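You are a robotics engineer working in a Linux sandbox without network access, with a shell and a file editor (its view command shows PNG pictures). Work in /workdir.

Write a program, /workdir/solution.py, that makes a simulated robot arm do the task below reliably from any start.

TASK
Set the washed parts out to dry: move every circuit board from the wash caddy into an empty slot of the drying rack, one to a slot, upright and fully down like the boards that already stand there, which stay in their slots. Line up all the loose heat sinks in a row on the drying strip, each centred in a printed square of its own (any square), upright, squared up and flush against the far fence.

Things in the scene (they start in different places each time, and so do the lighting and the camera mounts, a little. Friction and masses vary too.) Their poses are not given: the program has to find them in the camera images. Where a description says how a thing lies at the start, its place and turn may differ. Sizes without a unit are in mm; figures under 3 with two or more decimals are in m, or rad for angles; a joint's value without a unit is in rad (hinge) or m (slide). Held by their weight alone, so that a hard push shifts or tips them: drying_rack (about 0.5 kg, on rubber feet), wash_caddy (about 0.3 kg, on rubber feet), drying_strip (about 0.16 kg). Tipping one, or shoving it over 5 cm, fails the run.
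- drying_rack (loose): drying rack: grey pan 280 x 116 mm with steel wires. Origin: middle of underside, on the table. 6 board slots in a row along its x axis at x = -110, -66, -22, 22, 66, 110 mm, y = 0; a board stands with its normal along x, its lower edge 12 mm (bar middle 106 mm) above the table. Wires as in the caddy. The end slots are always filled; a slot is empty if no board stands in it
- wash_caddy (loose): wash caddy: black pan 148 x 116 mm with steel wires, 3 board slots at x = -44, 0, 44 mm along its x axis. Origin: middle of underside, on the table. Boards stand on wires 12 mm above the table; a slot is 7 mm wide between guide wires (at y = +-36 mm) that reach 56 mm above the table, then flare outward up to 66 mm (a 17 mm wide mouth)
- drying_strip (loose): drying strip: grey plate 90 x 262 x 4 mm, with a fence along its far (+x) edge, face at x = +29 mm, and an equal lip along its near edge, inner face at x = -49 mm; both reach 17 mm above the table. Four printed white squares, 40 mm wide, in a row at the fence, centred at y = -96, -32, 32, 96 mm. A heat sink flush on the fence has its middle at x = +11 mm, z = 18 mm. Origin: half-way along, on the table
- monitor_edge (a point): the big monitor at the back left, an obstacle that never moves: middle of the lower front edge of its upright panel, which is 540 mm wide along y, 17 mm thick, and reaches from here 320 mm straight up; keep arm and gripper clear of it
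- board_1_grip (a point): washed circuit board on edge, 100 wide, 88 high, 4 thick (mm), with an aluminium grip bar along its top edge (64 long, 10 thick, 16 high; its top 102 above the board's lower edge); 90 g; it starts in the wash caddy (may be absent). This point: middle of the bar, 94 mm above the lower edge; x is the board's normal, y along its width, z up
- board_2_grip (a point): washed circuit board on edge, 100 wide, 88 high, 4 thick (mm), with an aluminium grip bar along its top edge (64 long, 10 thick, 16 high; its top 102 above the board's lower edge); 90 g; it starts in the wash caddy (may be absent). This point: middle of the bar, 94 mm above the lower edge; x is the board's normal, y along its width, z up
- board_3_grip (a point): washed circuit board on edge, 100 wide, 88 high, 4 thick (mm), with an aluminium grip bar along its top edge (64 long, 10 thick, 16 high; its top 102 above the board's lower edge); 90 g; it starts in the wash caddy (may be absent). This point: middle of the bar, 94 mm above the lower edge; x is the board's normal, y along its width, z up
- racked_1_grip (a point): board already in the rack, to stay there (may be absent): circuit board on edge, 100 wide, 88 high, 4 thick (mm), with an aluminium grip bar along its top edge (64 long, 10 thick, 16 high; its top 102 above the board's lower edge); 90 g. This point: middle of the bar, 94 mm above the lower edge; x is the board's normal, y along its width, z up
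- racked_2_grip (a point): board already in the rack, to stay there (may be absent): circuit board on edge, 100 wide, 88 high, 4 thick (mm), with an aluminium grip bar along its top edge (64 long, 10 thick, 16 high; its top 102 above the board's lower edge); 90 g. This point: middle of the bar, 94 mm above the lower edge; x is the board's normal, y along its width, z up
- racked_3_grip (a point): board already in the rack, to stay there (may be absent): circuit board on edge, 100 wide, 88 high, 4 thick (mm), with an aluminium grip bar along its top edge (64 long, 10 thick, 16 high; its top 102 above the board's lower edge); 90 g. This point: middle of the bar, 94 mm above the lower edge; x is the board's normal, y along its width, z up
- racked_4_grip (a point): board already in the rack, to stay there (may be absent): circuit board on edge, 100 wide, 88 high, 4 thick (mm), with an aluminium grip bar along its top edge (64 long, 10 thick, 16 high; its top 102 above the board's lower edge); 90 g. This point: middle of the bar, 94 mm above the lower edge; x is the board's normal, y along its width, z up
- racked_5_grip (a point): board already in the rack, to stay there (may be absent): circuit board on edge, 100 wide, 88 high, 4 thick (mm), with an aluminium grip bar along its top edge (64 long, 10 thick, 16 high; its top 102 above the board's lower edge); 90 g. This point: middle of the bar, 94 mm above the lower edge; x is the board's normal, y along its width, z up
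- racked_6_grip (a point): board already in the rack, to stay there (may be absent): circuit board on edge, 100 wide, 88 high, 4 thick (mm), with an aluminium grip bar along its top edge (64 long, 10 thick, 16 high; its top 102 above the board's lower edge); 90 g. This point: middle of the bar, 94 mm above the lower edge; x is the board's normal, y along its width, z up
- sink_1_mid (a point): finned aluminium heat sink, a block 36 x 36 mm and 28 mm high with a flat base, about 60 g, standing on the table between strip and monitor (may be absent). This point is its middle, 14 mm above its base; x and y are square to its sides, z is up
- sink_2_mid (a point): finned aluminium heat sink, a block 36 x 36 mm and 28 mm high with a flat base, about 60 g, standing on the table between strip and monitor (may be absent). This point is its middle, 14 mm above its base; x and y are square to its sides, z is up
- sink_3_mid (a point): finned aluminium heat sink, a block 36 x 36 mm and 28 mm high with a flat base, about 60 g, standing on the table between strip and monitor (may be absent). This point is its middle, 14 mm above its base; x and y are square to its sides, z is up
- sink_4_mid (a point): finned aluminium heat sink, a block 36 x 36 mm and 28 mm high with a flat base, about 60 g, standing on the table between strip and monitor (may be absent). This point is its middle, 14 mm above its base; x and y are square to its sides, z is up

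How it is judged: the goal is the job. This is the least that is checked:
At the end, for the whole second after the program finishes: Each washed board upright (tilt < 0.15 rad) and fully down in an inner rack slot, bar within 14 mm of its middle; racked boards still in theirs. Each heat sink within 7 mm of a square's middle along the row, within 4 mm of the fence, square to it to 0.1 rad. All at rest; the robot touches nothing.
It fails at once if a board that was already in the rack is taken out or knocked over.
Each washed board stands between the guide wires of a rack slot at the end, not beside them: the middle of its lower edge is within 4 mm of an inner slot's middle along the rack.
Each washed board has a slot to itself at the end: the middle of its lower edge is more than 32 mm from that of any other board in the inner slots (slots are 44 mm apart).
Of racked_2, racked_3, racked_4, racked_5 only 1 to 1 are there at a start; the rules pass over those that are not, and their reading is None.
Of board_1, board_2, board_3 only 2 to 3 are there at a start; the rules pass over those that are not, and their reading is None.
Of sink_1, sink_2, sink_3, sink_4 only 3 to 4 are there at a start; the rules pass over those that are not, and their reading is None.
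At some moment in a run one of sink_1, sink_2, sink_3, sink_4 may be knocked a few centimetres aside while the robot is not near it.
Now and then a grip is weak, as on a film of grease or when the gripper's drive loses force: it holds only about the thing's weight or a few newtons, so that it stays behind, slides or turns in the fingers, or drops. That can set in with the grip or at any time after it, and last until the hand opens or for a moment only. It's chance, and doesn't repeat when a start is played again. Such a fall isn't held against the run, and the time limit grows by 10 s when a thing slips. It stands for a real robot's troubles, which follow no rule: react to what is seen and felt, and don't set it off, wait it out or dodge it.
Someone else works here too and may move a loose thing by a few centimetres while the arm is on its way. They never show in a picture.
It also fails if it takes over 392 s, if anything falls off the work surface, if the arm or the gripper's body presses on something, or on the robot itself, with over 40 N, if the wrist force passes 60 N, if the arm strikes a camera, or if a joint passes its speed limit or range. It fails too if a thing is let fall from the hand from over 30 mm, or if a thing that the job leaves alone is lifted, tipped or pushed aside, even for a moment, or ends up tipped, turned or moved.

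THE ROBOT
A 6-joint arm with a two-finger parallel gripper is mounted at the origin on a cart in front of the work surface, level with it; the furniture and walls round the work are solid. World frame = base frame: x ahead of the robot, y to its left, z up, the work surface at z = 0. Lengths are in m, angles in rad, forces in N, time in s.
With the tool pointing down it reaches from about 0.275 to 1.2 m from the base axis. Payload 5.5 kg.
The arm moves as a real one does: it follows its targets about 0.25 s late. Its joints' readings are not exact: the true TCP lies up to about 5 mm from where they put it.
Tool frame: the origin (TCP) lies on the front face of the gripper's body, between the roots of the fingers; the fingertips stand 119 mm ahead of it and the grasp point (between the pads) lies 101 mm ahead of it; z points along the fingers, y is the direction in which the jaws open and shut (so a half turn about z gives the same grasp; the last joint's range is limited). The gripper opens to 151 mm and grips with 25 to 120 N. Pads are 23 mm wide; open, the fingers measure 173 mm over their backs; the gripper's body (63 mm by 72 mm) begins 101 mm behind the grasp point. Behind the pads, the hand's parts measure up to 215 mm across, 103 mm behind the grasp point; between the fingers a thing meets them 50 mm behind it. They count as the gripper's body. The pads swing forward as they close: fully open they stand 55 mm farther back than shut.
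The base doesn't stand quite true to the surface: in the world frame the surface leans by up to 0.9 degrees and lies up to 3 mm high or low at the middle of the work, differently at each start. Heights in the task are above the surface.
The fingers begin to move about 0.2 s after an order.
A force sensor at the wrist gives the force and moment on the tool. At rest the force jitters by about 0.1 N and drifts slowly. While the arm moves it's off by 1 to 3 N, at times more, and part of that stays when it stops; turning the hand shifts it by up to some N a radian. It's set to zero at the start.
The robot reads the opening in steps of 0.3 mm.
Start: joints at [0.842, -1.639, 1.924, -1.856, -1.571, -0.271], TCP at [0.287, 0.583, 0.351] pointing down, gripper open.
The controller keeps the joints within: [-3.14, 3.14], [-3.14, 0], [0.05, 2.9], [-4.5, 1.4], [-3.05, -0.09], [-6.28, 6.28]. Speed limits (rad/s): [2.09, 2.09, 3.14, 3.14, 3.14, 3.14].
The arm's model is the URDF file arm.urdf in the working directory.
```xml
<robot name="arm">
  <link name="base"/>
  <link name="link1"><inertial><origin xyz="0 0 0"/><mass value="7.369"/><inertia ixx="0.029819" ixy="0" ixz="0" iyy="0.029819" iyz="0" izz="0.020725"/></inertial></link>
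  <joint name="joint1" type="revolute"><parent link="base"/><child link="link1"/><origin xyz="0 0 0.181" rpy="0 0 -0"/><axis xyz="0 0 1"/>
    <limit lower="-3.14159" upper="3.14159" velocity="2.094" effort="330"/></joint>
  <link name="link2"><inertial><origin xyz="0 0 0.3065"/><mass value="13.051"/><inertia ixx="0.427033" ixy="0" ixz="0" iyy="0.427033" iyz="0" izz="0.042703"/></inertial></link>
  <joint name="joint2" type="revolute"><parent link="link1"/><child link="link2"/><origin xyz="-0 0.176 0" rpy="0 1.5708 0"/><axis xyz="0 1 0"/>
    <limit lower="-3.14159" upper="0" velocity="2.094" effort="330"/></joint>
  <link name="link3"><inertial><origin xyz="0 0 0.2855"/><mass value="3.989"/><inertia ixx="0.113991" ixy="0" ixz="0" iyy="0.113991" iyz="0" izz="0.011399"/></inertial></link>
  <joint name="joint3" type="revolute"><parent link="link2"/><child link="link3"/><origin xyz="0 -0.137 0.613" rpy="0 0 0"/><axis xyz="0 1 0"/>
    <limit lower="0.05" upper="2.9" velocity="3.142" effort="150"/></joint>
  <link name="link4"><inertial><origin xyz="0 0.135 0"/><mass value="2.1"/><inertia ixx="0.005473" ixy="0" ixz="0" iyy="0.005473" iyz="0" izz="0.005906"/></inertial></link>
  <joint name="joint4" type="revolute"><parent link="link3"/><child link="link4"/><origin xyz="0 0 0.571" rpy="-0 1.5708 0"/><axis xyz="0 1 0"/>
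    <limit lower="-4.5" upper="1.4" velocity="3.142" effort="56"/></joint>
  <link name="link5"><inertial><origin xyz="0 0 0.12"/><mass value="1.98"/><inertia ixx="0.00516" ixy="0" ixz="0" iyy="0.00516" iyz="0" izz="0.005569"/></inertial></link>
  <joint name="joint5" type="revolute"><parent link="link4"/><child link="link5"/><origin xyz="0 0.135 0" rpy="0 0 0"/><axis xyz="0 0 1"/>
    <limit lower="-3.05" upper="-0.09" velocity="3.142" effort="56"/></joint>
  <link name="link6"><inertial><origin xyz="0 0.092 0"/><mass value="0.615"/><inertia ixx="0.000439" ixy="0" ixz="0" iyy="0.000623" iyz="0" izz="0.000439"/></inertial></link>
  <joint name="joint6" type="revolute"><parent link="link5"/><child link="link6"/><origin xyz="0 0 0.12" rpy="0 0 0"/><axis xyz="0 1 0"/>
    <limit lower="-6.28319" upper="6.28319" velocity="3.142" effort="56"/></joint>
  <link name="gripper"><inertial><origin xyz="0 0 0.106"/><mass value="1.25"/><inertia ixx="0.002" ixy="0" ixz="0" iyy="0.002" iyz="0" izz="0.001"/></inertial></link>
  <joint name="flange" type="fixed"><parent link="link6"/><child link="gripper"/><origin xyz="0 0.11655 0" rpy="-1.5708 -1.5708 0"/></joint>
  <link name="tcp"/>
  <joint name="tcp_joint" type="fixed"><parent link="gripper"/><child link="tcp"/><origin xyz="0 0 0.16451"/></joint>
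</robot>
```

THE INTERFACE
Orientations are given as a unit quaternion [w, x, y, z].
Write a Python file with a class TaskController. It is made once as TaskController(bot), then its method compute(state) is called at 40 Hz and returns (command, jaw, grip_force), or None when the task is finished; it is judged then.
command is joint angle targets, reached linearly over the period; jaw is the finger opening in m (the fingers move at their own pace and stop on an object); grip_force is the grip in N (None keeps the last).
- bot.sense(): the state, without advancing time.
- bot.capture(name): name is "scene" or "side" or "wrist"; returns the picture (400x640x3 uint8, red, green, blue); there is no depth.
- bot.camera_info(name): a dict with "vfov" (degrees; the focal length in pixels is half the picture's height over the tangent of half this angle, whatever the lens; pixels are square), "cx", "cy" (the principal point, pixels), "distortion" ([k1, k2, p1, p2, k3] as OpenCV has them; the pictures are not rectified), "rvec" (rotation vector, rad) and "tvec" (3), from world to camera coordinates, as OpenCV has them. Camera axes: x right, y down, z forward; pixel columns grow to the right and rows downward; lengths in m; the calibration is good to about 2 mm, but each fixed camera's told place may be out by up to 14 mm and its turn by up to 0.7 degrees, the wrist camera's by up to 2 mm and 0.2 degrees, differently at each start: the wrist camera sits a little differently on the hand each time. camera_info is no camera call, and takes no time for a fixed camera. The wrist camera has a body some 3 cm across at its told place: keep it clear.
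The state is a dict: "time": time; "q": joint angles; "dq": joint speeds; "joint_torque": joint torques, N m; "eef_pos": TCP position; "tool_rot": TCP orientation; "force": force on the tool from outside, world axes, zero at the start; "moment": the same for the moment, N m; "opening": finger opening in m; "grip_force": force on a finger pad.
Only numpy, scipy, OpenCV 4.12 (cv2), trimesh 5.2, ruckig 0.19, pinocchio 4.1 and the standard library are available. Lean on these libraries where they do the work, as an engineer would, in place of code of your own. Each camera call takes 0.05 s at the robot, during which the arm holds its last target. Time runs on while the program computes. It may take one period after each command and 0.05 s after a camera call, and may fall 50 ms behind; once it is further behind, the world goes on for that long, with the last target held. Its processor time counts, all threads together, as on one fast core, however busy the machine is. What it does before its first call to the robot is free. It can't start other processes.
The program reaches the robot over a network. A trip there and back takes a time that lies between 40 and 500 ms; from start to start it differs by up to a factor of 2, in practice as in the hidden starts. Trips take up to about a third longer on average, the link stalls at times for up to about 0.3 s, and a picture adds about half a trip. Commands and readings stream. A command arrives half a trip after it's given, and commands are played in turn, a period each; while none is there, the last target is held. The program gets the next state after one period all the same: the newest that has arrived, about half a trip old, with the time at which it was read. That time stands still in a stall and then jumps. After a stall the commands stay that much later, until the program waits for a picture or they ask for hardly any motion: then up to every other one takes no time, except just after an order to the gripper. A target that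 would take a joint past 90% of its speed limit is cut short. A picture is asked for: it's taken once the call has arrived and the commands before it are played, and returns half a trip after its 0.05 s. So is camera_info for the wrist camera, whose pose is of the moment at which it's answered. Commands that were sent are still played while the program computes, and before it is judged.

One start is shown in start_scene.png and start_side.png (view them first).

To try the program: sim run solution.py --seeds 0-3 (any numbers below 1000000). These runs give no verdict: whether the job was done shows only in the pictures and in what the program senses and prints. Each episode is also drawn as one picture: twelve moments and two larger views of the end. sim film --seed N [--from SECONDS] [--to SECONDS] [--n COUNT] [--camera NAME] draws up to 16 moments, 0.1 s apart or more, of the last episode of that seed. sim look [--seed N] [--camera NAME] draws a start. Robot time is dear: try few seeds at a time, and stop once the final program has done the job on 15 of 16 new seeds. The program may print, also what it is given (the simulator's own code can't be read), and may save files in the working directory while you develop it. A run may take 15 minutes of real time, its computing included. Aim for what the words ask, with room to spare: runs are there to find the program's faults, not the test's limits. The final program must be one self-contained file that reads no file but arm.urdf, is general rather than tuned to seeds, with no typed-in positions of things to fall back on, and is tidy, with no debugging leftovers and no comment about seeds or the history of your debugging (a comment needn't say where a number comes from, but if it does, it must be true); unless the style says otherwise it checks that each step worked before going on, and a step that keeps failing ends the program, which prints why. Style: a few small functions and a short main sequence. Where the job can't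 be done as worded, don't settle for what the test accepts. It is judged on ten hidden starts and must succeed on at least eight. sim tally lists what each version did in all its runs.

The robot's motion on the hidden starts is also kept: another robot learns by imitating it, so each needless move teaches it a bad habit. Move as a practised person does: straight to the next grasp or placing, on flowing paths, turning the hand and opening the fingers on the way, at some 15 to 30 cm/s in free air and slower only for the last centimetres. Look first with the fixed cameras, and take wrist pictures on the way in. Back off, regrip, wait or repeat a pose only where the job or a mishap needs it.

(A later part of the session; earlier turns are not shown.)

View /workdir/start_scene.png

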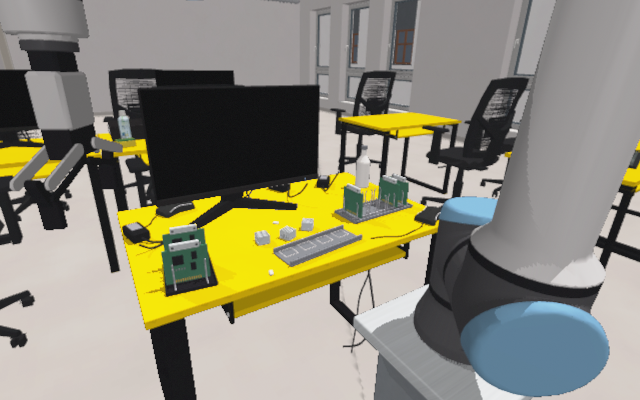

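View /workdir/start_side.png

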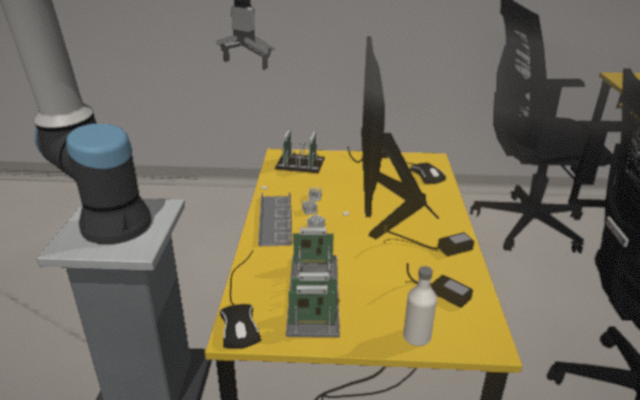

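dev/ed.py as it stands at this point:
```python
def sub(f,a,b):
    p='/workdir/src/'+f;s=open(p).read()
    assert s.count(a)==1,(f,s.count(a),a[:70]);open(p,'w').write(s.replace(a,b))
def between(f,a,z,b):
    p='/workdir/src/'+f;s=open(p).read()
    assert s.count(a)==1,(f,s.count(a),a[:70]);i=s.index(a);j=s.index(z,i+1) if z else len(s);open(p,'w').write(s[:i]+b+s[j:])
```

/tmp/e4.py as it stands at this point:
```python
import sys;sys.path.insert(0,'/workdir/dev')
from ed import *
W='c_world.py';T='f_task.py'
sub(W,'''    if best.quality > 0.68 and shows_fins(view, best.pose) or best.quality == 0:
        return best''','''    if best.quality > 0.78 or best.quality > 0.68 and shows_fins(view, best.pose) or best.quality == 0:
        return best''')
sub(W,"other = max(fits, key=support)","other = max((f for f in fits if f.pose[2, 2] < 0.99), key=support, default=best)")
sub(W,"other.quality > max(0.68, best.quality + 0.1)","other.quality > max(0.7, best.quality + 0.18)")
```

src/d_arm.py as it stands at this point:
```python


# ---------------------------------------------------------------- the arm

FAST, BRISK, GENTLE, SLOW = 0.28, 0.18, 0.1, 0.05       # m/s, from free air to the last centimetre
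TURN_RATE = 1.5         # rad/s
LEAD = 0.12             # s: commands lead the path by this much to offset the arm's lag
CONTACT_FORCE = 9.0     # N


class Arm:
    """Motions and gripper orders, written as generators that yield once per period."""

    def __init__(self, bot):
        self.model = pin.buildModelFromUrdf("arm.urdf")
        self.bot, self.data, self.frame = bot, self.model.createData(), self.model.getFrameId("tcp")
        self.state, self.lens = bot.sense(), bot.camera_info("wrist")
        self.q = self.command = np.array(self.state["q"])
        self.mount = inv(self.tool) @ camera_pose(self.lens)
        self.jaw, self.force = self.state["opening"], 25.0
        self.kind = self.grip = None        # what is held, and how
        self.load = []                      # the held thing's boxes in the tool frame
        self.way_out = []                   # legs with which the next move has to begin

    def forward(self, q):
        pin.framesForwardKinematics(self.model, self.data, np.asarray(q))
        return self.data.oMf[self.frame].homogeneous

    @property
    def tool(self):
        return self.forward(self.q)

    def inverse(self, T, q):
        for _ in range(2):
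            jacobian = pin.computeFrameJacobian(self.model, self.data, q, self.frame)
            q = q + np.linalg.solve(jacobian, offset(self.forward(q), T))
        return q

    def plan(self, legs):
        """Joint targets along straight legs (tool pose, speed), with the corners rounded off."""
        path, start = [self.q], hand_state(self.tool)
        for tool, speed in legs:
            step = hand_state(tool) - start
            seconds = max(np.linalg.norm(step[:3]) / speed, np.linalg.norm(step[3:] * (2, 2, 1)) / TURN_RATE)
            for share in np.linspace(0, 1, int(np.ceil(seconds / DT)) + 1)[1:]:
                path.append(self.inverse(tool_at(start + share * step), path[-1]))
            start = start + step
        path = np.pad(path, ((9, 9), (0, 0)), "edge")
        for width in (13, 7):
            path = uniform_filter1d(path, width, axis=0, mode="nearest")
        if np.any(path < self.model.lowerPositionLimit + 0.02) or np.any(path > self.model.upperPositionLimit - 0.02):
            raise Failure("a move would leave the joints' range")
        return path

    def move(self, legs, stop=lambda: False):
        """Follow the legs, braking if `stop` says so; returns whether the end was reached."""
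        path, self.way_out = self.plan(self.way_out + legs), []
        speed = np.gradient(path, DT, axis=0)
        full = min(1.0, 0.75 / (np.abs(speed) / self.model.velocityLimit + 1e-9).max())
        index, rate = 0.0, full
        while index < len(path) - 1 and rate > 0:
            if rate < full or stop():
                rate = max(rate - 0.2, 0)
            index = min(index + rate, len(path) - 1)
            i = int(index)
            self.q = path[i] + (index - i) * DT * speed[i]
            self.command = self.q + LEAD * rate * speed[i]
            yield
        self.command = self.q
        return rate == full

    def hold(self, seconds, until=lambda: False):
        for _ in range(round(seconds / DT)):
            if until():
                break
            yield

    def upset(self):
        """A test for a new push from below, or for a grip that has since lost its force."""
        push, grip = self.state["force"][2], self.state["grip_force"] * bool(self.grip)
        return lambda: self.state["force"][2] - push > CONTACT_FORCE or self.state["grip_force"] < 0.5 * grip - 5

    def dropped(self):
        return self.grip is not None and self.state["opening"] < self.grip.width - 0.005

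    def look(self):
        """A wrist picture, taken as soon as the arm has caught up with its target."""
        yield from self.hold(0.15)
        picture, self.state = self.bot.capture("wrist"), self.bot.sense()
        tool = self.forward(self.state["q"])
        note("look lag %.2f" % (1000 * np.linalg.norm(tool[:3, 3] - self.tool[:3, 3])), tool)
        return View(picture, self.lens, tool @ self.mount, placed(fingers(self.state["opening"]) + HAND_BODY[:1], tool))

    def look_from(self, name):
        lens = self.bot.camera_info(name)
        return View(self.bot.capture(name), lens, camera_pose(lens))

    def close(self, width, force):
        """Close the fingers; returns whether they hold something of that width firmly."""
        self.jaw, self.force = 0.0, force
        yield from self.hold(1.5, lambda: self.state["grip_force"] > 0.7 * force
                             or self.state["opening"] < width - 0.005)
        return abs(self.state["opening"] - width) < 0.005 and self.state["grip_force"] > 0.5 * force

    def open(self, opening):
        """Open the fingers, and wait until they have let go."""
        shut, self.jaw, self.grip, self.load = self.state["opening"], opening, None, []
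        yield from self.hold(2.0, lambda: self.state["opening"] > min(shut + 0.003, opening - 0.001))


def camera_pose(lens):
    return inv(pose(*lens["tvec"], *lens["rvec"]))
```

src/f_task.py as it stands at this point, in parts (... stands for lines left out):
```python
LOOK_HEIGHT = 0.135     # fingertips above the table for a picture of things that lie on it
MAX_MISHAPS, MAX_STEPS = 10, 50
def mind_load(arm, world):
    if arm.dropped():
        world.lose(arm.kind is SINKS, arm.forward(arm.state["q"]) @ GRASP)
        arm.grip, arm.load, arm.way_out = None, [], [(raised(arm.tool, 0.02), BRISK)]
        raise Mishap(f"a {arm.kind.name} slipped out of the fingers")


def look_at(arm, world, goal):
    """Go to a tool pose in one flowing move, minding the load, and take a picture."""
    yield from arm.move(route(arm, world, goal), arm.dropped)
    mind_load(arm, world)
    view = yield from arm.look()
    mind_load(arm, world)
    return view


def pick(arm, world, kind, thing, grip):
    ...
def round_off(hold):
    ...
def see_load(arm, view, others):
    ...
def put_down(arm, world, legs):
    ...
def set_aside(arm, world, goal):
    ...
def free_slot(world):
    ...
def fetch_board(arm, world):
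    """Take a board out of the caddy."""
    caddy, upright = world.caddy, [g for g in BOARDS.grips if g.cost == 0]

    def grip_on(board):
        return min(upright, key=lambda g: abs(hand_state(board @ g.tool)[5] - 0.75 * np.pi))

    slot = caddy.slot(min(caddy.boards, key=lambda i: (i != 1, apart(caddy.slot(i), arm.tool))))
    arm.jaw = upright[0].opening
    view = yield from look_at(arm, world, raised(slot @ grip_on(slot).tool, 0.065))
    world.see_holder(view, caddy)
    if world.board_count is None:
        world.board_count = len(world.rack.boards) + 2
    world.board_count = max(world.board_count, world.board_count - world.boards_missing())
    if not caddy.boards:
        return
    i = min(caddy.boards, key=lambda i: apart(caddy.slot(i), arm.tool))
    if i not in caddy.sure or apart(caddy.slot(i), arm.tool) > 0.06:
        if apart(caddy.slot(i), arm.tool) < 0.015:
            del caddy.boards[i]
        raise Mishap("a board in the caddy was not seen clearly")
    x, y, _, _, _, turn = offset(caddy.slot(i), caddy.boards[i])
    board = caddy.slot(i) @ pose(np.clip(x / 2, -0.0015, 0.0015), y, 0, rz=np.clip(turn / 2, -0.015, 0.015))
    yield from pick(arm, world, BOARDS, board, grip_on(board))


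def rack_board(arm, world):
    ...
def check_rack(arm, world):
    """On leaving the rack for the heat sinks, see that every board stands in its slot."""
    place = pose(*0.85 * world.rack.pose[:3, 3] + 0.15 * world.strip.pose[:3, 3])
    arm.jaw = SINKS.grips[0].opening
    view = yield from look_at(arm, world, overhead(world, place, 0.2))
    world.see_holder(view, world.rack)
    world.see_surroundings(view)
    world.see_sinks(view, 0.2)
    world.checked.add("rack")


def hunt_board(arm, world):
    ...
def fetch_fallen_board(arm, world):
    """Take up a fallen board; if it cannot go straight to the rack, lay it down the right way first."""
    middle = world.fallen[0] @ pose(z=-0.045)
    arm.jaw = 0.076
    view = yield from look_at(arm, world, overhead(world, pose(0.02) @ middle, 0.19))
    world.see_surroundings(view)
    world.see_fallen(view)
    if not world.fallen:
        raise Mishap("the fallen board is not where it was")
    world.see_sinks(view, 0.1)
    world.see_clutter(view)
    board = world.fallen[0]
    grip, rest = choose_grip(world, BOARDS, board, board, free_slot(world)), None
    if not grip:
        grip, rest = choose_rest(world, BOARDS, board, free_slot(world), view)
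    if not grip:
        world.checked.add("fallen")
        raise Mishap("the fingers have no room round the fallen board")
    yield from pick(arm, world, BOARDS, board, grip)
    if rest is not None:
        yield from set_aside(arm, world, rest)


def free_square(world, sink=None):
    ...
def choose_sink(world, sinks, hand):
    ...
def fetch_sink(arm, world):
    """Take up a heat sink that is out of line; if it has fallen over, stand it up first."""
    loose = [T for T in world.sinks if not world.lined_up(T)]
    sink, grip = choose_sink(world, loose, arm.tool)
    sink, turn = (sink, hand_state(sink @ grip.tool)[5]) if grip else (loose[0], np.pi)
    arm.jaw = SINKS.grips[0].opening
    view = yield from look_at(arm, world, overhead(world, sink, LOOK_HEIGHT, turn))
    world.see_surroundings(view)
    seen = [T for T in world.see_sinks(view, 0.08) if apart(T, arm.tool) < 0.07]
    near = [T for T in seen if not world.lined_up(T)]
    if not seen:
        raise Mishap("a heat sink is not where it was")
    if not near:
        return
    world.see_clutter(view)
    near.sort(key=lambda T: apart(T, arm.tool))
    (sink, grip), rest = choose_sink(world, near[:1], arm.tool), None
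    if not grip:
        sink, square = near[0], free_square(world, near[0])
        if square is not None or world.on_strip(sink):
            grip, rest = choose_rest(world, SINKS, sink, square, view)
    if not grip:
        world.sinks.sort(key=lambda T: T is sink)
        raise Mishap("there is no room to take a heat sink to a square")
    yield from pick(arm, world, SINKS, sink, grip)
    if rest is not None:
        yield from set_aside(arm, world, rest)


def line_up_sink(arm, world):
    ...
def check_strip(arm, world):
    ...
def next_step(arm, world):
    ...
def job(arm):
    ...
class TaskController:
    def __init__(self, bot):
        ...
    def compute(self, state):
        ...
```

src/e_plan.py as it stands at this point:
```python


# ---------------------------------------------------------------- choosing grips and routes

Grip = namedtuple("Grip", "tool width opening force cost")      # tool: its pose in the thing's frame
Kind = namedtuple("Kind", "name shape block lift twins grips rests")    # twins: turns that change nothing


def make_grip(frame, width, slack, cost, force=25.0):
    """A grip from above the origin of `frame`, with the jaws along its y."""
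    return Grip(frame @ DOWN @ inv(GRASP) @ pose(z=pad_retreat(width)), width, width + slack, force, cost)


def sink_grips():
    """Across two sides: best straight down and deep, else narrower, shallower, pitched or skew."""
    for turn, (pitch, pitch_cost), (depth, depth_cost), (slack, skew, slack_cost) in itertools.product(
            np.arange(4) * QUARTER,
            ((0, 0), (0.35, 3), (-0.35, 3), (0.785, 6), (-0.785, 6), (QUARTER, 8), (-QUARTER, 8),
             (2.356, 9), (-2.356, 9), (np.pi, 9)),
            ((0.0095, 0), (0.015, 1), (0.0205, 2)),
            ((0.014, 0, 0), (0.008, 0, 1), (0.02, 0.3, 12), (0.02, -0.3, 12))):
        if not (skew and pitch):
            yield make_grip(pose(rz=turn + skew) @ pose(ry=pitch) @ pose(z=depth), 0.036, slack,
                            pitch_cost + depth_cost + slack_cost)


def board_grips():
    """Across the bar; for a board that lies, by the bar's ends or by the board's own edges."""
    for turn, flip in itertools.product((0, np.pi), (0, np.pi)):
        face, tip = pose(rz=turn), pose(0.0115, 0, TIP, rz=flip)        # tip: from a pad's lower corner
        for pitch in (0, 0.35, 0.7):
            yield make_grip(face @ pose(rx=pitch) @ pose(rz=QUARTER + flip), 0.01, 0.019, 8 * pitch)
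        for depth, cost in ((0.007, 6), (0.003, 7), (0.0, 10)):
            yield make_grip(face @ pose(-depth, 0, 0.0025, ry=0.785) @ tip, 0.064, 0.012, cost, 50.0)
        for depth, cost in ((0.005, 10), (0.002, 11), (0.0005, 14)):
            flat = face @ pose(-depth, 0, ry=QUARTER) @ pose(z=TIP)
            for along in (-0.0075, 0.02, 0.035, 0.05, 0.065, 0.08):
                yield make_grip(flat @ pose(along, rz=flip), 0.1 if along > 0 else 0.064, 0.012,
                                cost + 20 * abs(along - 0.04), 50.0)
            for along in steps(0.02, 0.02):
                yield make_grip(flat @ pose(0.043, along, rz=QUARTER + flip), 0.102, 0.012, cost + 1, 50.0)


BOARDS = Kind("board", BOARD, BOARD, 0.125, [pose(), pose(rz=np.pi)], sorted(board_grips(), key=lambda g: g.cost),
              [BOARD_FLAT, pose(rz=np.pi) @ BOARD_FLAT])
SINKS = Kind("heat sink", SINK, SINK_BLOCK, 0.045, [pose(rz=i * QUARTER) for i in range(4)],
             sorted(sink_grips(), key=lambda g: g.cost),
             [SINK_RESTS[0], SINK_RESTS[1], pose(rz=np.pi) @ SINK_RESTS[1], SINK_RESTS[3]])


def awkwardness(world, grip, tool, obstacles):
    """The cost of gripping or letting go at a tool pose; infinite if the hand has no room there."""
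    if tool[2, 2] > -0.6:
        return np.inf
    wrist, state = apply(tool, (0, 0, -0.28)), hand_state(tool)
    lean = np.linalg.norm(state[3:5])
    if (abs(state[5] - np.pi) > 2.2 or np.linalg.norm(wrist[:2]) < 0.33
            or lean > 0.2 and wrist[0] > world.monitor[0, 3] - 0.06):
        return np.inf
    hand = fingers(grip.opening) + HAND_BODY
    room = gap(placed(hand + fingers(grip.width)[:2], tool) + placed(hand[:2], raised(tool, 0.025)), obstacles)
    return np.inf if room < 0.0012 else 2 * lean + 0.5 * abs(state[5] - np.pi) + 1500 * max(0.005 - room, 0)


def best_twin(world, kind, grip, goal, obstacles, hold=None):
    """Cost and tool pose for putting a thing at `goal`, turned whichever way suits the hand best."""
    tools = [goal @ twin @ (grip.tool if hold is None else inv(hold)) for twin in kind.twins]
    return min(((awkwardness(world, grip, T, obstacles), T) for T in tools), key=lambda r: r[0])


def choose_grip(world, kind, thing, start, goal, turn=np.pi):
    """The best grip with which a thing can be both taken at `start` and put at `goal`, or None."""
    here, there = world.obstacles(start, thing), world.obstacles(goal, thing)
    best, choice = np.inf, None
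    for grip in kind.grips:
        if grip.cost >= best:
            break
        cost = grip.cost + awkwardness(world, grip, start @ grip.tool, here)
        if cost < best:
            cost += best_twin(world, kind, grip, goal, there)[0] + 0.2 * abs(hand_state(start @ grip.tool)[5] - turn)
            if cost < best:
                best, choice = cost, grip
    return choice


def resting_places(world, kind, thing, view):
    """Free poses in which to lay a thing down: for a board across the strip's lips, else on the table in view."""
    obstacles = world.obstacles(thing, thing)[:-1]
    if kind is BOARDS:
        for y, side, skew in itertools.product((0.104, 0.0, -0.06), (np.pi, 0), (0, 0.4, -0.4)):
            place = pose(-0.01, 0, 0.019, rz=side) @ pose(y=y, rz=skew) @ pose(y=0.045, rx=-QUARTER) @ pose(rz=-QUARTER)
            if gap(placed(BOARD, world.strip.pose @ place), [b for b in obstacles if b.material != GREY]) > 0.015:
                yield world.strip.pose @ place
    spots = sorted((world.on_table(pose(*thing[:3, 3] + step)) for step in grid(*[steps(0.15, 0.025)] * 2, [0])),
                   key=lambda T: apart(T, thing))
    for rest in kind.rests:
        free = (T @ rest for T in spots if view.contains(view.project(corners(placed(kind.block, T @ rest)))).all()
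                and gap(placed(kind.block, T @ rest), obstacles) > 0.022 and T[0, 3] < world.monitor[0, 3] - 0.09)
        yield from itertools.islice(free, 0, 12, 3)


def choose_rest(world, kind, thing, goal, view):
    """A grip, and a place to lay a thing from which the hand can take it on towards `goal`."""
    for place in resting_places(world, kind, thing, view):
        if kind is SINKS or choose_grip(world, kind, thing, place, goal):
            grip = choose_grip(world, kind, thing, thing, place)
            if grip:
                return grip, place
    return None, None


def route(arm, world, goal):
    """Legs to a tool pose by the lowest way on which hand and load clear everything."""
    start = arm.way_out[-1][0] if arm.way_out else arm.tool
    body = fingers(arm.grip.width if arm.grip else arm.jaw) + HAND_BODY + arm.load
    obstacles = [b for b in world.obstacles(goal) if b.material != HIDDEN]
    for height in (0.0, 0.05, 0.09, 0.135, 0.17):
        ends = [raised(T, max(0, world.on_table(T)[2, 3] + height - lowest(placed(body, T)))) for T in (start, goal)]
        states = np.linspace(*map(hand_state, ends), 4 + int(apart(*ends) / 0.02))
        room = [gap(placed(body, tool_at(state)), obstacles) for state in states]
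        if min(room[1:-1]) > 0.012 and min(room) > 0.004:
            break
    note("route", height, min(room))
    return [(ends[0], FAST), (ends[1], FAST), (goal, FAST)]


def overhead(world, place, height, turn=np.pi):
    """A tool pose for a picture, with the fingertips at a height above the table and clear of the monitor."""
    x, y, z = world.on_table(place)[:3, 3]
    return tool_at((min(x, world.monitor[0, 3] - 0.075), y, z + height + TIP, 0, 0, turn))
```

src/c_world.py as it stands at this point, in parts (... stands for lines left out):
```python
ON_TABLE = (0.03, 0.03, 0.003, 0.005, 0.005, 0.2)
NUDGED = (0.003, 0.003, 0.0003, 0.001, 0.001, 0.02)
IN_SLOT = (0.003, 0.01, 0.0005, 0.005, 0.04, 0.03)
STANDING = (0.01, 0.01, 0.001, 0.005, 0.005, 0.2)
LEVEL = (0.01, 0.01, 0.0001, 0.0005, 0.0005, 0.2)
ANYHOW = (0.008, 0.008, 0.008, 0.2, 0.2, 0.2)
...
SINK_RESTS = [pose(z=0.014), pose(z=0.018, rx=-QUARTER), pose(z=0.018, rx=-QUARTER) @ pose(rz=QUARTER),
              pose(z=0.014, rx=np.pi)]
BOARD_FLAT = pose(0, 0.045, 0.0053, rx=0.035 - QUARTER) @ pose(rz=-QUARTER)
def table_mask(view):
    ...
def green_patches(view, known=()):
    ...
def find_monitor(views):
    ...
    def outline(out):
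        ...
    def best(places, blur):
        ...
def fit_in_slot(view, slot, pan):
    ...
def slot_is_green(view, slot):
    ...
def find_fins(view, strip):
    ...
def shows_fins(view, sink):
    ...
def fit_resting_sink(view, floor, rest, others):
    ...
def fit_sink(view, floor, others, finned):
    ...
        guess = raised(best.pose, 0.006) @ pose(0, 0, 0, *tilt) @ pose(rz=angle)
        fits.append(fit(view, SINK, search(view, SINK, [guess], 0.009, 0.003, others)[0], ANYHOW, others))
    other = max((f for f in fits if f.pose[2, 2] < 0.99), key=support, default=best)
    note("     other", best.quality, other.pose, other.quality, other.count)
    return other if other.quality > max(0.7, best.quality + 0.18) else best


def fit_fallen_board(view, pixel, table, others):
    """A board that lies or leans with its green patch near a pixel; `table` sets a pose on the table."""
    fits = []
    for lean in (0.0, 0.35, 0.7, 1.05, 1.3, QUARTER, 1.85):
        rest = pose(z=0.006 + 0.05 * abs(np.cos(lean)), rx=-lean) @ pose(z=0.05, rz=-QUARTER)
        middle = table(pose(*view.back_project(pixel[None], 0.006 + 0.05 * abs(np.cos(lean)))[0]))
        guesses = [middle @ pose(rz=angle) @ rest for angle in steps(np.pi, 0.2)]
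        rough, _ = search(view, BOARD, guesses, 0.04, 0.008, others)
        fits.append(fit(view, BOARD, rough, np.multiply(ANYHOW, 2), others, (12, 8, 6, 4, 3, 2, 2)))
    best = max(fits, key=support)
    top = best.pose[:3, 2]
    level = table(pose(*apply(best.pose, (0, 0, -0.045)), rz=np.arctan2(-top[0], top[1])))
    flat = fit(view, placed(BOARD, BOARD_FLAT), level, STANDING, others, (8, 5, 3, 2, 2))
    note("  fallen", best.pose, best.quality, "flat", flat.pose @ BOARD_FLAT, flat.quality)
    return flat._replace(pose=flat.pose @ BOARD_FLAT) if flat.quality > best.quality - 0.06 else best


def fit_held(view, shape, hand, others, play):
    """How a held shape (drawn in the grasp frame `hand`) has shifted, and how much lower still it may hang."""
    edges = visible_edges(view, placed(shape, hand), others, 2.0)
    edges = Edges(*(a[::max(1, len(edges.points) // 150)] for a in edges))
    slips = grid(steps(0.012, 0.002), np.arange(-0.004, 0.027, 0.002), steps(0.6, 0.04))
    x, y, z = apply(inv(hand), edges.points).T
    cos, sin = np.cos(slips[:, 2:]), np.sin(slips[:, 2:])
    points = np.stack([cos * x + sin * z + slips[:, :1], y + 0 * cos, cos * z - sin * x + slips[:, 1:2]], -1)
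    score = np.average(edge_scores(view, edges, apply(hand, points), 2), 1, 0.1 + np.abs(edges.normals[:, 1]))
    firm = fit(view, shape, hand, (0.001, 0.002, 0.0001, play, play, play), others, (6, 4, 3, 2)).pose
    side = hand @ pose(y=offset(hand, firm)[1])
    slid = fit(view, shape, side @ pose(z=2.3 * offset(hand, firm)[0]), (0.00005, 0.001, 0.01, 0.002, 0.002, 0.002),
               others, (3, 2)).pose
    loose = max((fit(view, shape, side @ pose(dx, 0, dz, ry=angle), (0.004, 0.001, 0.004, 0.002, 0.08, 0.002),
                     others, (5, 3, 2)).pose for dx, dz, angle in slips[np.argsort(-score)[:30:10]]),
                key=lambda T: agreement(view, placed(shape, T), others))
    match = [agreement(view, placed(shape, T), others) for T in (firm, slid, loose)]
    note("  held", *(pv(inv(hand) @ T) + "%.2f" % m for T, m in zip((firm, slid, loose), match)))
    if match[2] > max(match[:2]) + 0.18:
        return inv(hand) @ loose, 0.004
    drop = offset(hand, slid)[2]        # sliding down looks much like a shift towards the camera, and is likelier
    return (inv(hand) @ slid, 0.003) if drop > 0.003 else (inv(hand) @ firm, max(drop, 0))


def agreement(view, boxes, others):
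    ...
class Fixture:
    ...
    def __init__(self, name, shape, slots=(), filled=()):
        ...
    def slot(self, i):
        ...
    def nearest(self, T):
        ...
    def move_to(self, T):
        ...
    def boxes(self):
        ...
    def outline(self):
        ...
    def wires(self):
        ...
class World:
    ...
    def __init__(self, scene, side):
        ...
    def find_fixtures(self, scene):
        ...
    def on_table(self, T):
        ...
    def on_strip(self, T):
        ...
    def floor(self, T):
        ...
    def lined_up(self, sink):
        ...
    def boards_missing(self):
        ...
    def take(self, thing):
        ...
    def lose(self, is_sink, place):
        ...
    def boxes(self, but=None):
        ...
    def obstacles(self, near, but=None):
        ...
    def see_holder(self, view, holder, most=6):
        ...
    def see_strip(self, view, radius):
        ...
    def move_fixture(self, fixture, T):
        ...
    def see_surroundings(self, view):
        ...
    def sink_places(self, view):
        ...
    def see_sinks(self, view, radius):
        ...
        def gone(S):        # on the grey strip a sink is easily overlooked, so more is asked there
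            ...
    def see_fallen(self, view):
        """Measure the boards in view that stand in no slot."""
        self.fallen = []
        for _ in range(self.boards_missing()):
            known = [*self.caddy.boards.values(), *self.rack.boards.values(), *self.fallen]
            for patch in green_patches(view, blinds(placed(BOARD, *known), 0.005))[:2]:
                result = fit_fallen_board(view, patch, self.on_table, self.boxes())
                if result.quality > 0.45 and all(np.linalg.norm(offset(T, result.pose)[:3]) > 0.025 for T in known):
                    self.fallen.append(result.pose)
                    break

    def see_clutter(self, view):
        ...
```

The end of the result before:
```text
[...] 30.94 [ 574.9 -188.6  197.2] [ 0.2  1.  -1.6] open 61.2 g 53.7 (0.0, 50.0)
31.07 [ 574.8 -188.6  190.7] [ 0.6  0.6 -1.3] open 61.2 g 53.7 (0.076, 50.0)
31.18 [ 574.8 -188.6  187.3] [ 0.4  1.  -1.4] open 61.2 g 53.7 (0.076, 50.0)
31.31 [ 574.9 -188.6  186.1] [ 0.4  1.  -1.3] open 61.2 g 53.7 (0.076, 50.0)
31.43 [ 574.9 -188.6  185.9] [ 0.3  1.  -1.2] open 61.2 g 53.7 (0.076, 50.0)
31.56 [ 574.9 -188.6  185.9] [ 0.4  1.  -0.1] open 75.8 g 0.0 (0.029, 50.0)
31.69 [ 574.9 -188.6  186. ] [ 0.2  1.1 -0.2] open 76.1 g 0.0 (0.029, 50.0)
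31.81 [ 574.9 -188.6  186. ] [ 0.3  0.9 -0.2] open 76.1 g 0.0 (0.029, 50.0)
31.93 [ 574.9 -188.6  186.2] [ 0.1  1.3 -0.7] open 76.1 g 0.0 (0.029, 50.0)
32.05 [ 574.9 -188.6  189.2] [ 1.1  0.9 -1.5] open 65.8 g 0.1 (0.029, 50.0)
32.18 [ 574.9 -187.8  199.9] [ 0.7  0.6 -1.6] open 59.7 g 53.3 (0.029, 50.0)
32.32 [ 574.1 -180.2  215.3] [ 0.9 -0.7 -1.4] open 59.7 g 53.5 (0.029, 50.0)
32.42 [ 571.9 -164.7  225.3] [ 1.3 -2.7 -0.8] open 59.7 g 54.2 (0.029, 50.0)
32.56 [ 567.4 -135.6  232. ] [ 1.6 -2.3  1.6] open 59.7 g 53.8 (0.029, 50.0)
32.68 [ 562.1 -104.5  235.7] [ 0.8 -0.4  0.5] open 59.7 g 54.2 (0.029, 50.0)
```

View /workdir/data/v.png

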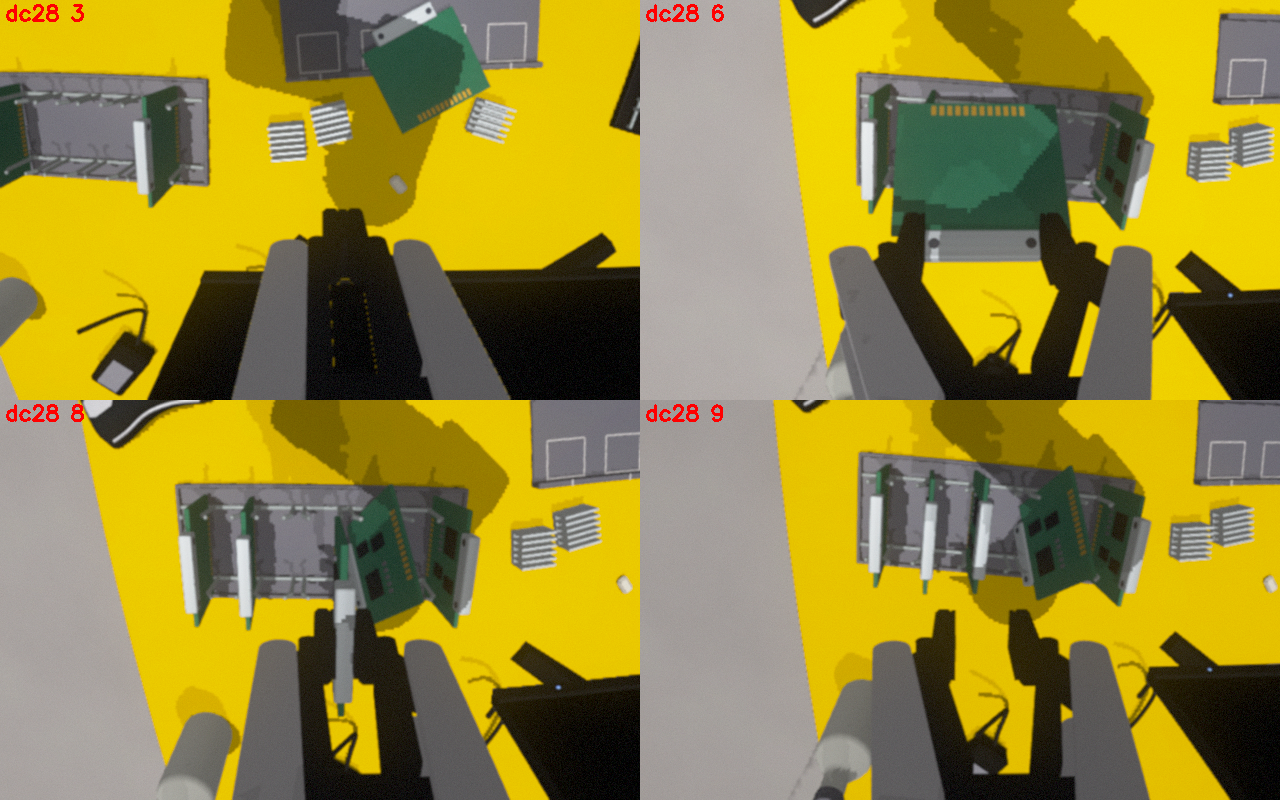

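```bash
cd /workdir; cat > /tmp/e8.py <<'E'
import sys;sys.path.insert(0,'/workdir/dev')
from ed import *
P='e_plan.py';T='f_task.py';A='d_arm.py';W='c_world.py'
sub(A,'''    def move(self, legs, stop=lambda: False):
        """Follow the legs, braking if `stop` says so; returns whether the end was reached."""
''','''    def move(self, legs, stop, opening=None):
        """Follow the legs, braking if `stop` says so; returns whether the end was reached.

        The fingers go to a new opening on the way, once they are clear of where they were.
        """
        clear = self.way_out[0][0][2, 3] - 0.02 if self.way_out else -np.inf
''')
sub(A,'''            index = min(index + rate''','''            if opening and self.state["eef_pos"][2] > clear:
                self.jaw = opening
            index = min(index + rate''')
sub(T,"def look_at(arm, world, goal):","def look_at(arm, world, goal, opening=None):")
sub(T,"route(arm, world, goal), arm.dropped)","route(arm, world, goal), arm.dropped, opening)")
sub(T,'''    arm.jaw = upright[0].opening
    view = yield from look_at(arm, world, raised(slot @ grip_on(slot).tool, 0.065))''','''    view = yield from look_at(arm, world, raised(slot @ grip_on(slot).tool, 0.065), upright[0].opening)''')
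sub(T,'''    arm.jaw = SINKS.grips[0].opening
    view = yield from look_at(arm, world, overhead(world, place, 0.2))''','''    view = yield from look_at(arm, world, overhead(world, place, 0.2), SINKS.grips[0].opening)''')
sub(T,'''    arm.jaw = 0.076
    view = yield from look_at(arm, world, overhead(world, pose(0.02) @ middle, 0.19))''','''    view = yield from look_at(arm, world, overhead(world, pose(0.02) @ middle, 0.19), 0.076)''')
sub(T,'''    arm.jaw = SINKS.grips[0].opening
    view = yield from look_at(arm, world, overhead(world, sink, LOOK_HEIGHT, turn))''','''    view = yield from look_at(arm, world, overhead(world, sink, LOOK_HEIGHT, turn), SINKS.grips[0].opening)''')
sub(P,'''    note("route", height, min(room))
''','''    note("route", height, min(room))
    if min(room) < -0.012:
        raise Mishap("the hand has no clear way to its goal")
''')
between(W,'def fit_fallen_board','def fit_held','''def fit_fallen_board(view, pixel, table, others):
    """A board that lies or leans with its green patch near a pixel; `table` sets a pose on the table."""
    fits, free = [], np.multiply(ANYHOW, 2)
    for lean in (0.0, 0.3, 0.65, 1.0, 1.3, QUARTER, 1.85):
        height = 0.008 + 0.05 * abs(np.cos(lean))
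        middle = table(pose(*view.back_project(pixel[None], height)[0]))
        rest = pose(z=height, rx=-lean) @ pose(z=0.05, rz=-QUARTER)
        rough, _ = search(view, BOARD, [middle @ pose(rz=angle) @ rest for angle in steps(np.pi, 0.2)], 0.04, 0.008, others)
        fits.append(fit(view, BOARD, rough, free, others, (12, 8, 6, 4, 3, 2, 2)))
    middle = max(fits, key=support).pose @ pose(z=-0.045)
    fits += [fit(view, BOARD, middle @ pose(0, 0, 0, 0, *tilt) @ pose(z=0.045), free, others, (8, 6, 4, 3, 2, 2))
             for tilt in grid(*[steps(0.3, 0.3)] * 2)]
    best = max(fits, key=support)
    top = best.pose[:3, 2]
    level = table(pose(*apply(best.pose, (0, 0, -0.045)), rz=np.arctan2(-top[0], top[1])))
    flat = fit(view, placed(BOARD, BOARD_FLAT), level, STANDING, others, (8, 5, 3, 2, 2))
    note("  fallen", best.pose, best.quality, best.count, "flat", flat.pose @ BOARD_FLAT, flat.quality)
    return flat._replace(pose=flat.pose @ BOARD_FLAT) if flat.quality > best.quality - 0.04 else best


''')
sub(W,'''green_patches(view, blinds(placed(BOARD, *known), 0.005))[:2]:
                result = fit_fallen_board(view, patch, self.on_table, self.boxes())
                if result.quality > 0.45 and''','''green_patches(view, blinds(placed(BOARD, *known), 0.003) + background)[:2]:
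                result = fit_fallen_board(view, patch, self.on_table, self.boxes() + blinds(background, 0))
                if result.quality > 0.6 and''')
sub(W,'''        self.fallen = []
        for _ in''','''        self.fallen, background = [], view.hand + placed(MONITOR, self.monitor)
        for _ in''')
E
python /tmp/e8.py; cat > dev/t9.py <<'E'
import sys;A=sys.argv[1:];sys.argv=sys.argv[:1]
exec(open('dev/t8.py').read())
ims=[]
for a in A:
    tag,ids=a.split(':');note=lambda *a:None
    R=load(tag);V=[mkview(r) for r in R['views'][:6]];w=World(V[0],V[1]);w.see_holder(V[2],w.caddy);w.board_count=3+len(w.caddy.boards)
    i=min(w.caddy.boards,key=lambda i:apart(w.caddy.slot(i),V[2].hand[0].pose));w.take(w.caddy.boards[i])
    for i in map(int,ids.split(',')):
        v=V[i];note=lambda *a:None;w.see_surroundings(v);note=_note
        for h in (w.caddy,w.rack):
            if v.contains(v.project(corners(placed(h.shape,h.pose)))).all():
                try:w.see_holder(v,h)
                except Mishap as m:print(m)
        t=time.process_time();w.see_fallen(v);print(tag,i,len(w.fallen),w.boards_missing(),time.process_time()-t)
        ims.append(draw(v,placed(BOARD,*w.fallen),w.boxes()[:0],k=1))
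show(ims,3)
E
python dev/t9.py 266950a6a:3,4 26695d2df:3,4 266952311:3 26259bc71:4 | cut -c1-250
```

View /workdir/data/v.png

```text
rack [584.1 -208.4 6.8 | 0.001 0.004 1.472] 1.000 was [585.0 -208.2 -1.2 | -0.000 0.000 1.471] [(0.8, 144, True), (0.11, 172, False), (0.07, 163, False), (0.08, 155, False), (0.89, 145, True), (0.91, 123, True)]
   boards {0: '[1.4 -0.6 -0.2 | -0.001 0.025 -0.014]', 5: '[1.1 -0.2 -0.1 | 0.000 0.025 -0.004]', 4: '[1.6 -0.1 -0.0 | -0.000 0.033 -0.006]'}
  fallen [514.4 104.9 14.0 | -1.576 -1.141 -3.085] 0.855 166 flat [514.3 107.4 7.2 | 0.024 -1.523 1.760] 0.675
266950a6a 3 1 0 0.27330488100000006
caddy [525.6 320.8 -3.8 | -0.018 -0.006 -0.159] 0.983 was [525.6 320.5 -1.6 | 0.000 -0.001 -0.160] [(0.92, 148, True), (0.12, 184, False), (0.79, 179, True)]
   boards {2: '[-0.5 2.1 -0.1 | 0.002 -0.032 -0.006]', 0: '[-1.0 3.5 0.0 | 0.001 -0.014 -0.008]'}
  fallen [510.2 102.1 33.8 | -1.236 -1.137 2.832] 0.821 217 flat [519.4 99.2 6.3 | -0.038 -1.518 1.597] 0.337
266950a6a 4 1 0 0.28316296800000007
rack [577.7 -225.0 2.4 | 0.002 -0.003 -1.465] 0.929 was [578.1 -225.8 -2.3 | 0.000 -0.001 -1.465] [(0.81, 176, True), (0.38, 165, False), (0.79, 161, True), (0.09, 151, False), (0.09, 170, False), (0.86, 154, True)]
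   boards {0: '[-0.4 -2.1 -0.1 | 0.004 0.037 0.003]', 5: '[-1.8 -2.6 -0.1 | 0.000 -0.028 -0.005]', 2: '[-5.3 3.1 -0.0 | 0.001 -0.032 -0.008]'}
  fallen [556.7 -139.3 57.1 | -0.302 -0.561 1.738] 0.536 106 flat [553.7 -155.8 6.9 | -0.082 -1.529 1.357] 0.190
26695d2df 3 0 1 0.2437767879999999
rack [577.2 -224.9 3.1 | 0.003 -0.009 -1.467] 0.927 was [577.3 -225.2 2.5 | 0.002 -0.003 -1.467] [(0.79, 173, True), (0.42, 167, False), (0.8, 159, True), (0.07, 152, False), (0.18, 122, False), (0.89, 151, True)]
   boards {0: '[0.3 -2.0 -0.1 | 0.001 0.038 -0.000]', 5: '[-1.1 -2.1 -0.1 | -0.000 -0.027 -0.005]', 2: '[-4.4 4.1 -0.1 | 0.002 -0.029 -0.002]'}
  fallen [564.8 -160.1 94.2 | -0.097 -0.375 -1.485] 0.899 140 flat [570.0 -130.9 7.3 | 0.106 -1.544 -1.845] 0.449
26695d2df 4 1 0 0.2508671229999999
caddy [450.9 388.8 -0.9 | -0.002 -0.001 -0.056] 0.958 was [450.9 387.9 2.0 | 0.002 -0.001 -0.058] [(0.11, 146, False), (0.1, 160, False), (0.81, 164, True)]
   boards {0: '[-1.0 1.1 -0.0 | -0.000 -0.018 0.011]', 2: '[2.8 -2.2 -0.1 | 0.001 0.009 -0.013]'}
266952311 3 0 0 1.2230000000279517e-05
caddy [526.5 322.6 -7.3 | -0.003 -0.003 -0.158] 0.986 was [525.7 320.3 -1.5 | 0.000 -0.001 -0.158] [(0.7, 123, True), (0.08, 142, False), (0.78, 125, True)]
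   boards {2: '[0.3 3.9 0.0 | 0.001 -0.047 0.003]', 0: '[-1.2 5.5 0.0 | 0.001 -0.015 -0.012]'}
  fallen [416.7 110.8 9.9 | -2.787 -1.413 2.899] 0.950 224 flat [424.9 108.8 -1.6 | -0.038 -1.535 0.152] 0.607
26259bc71 4 1 0 0.28075090599999974
```

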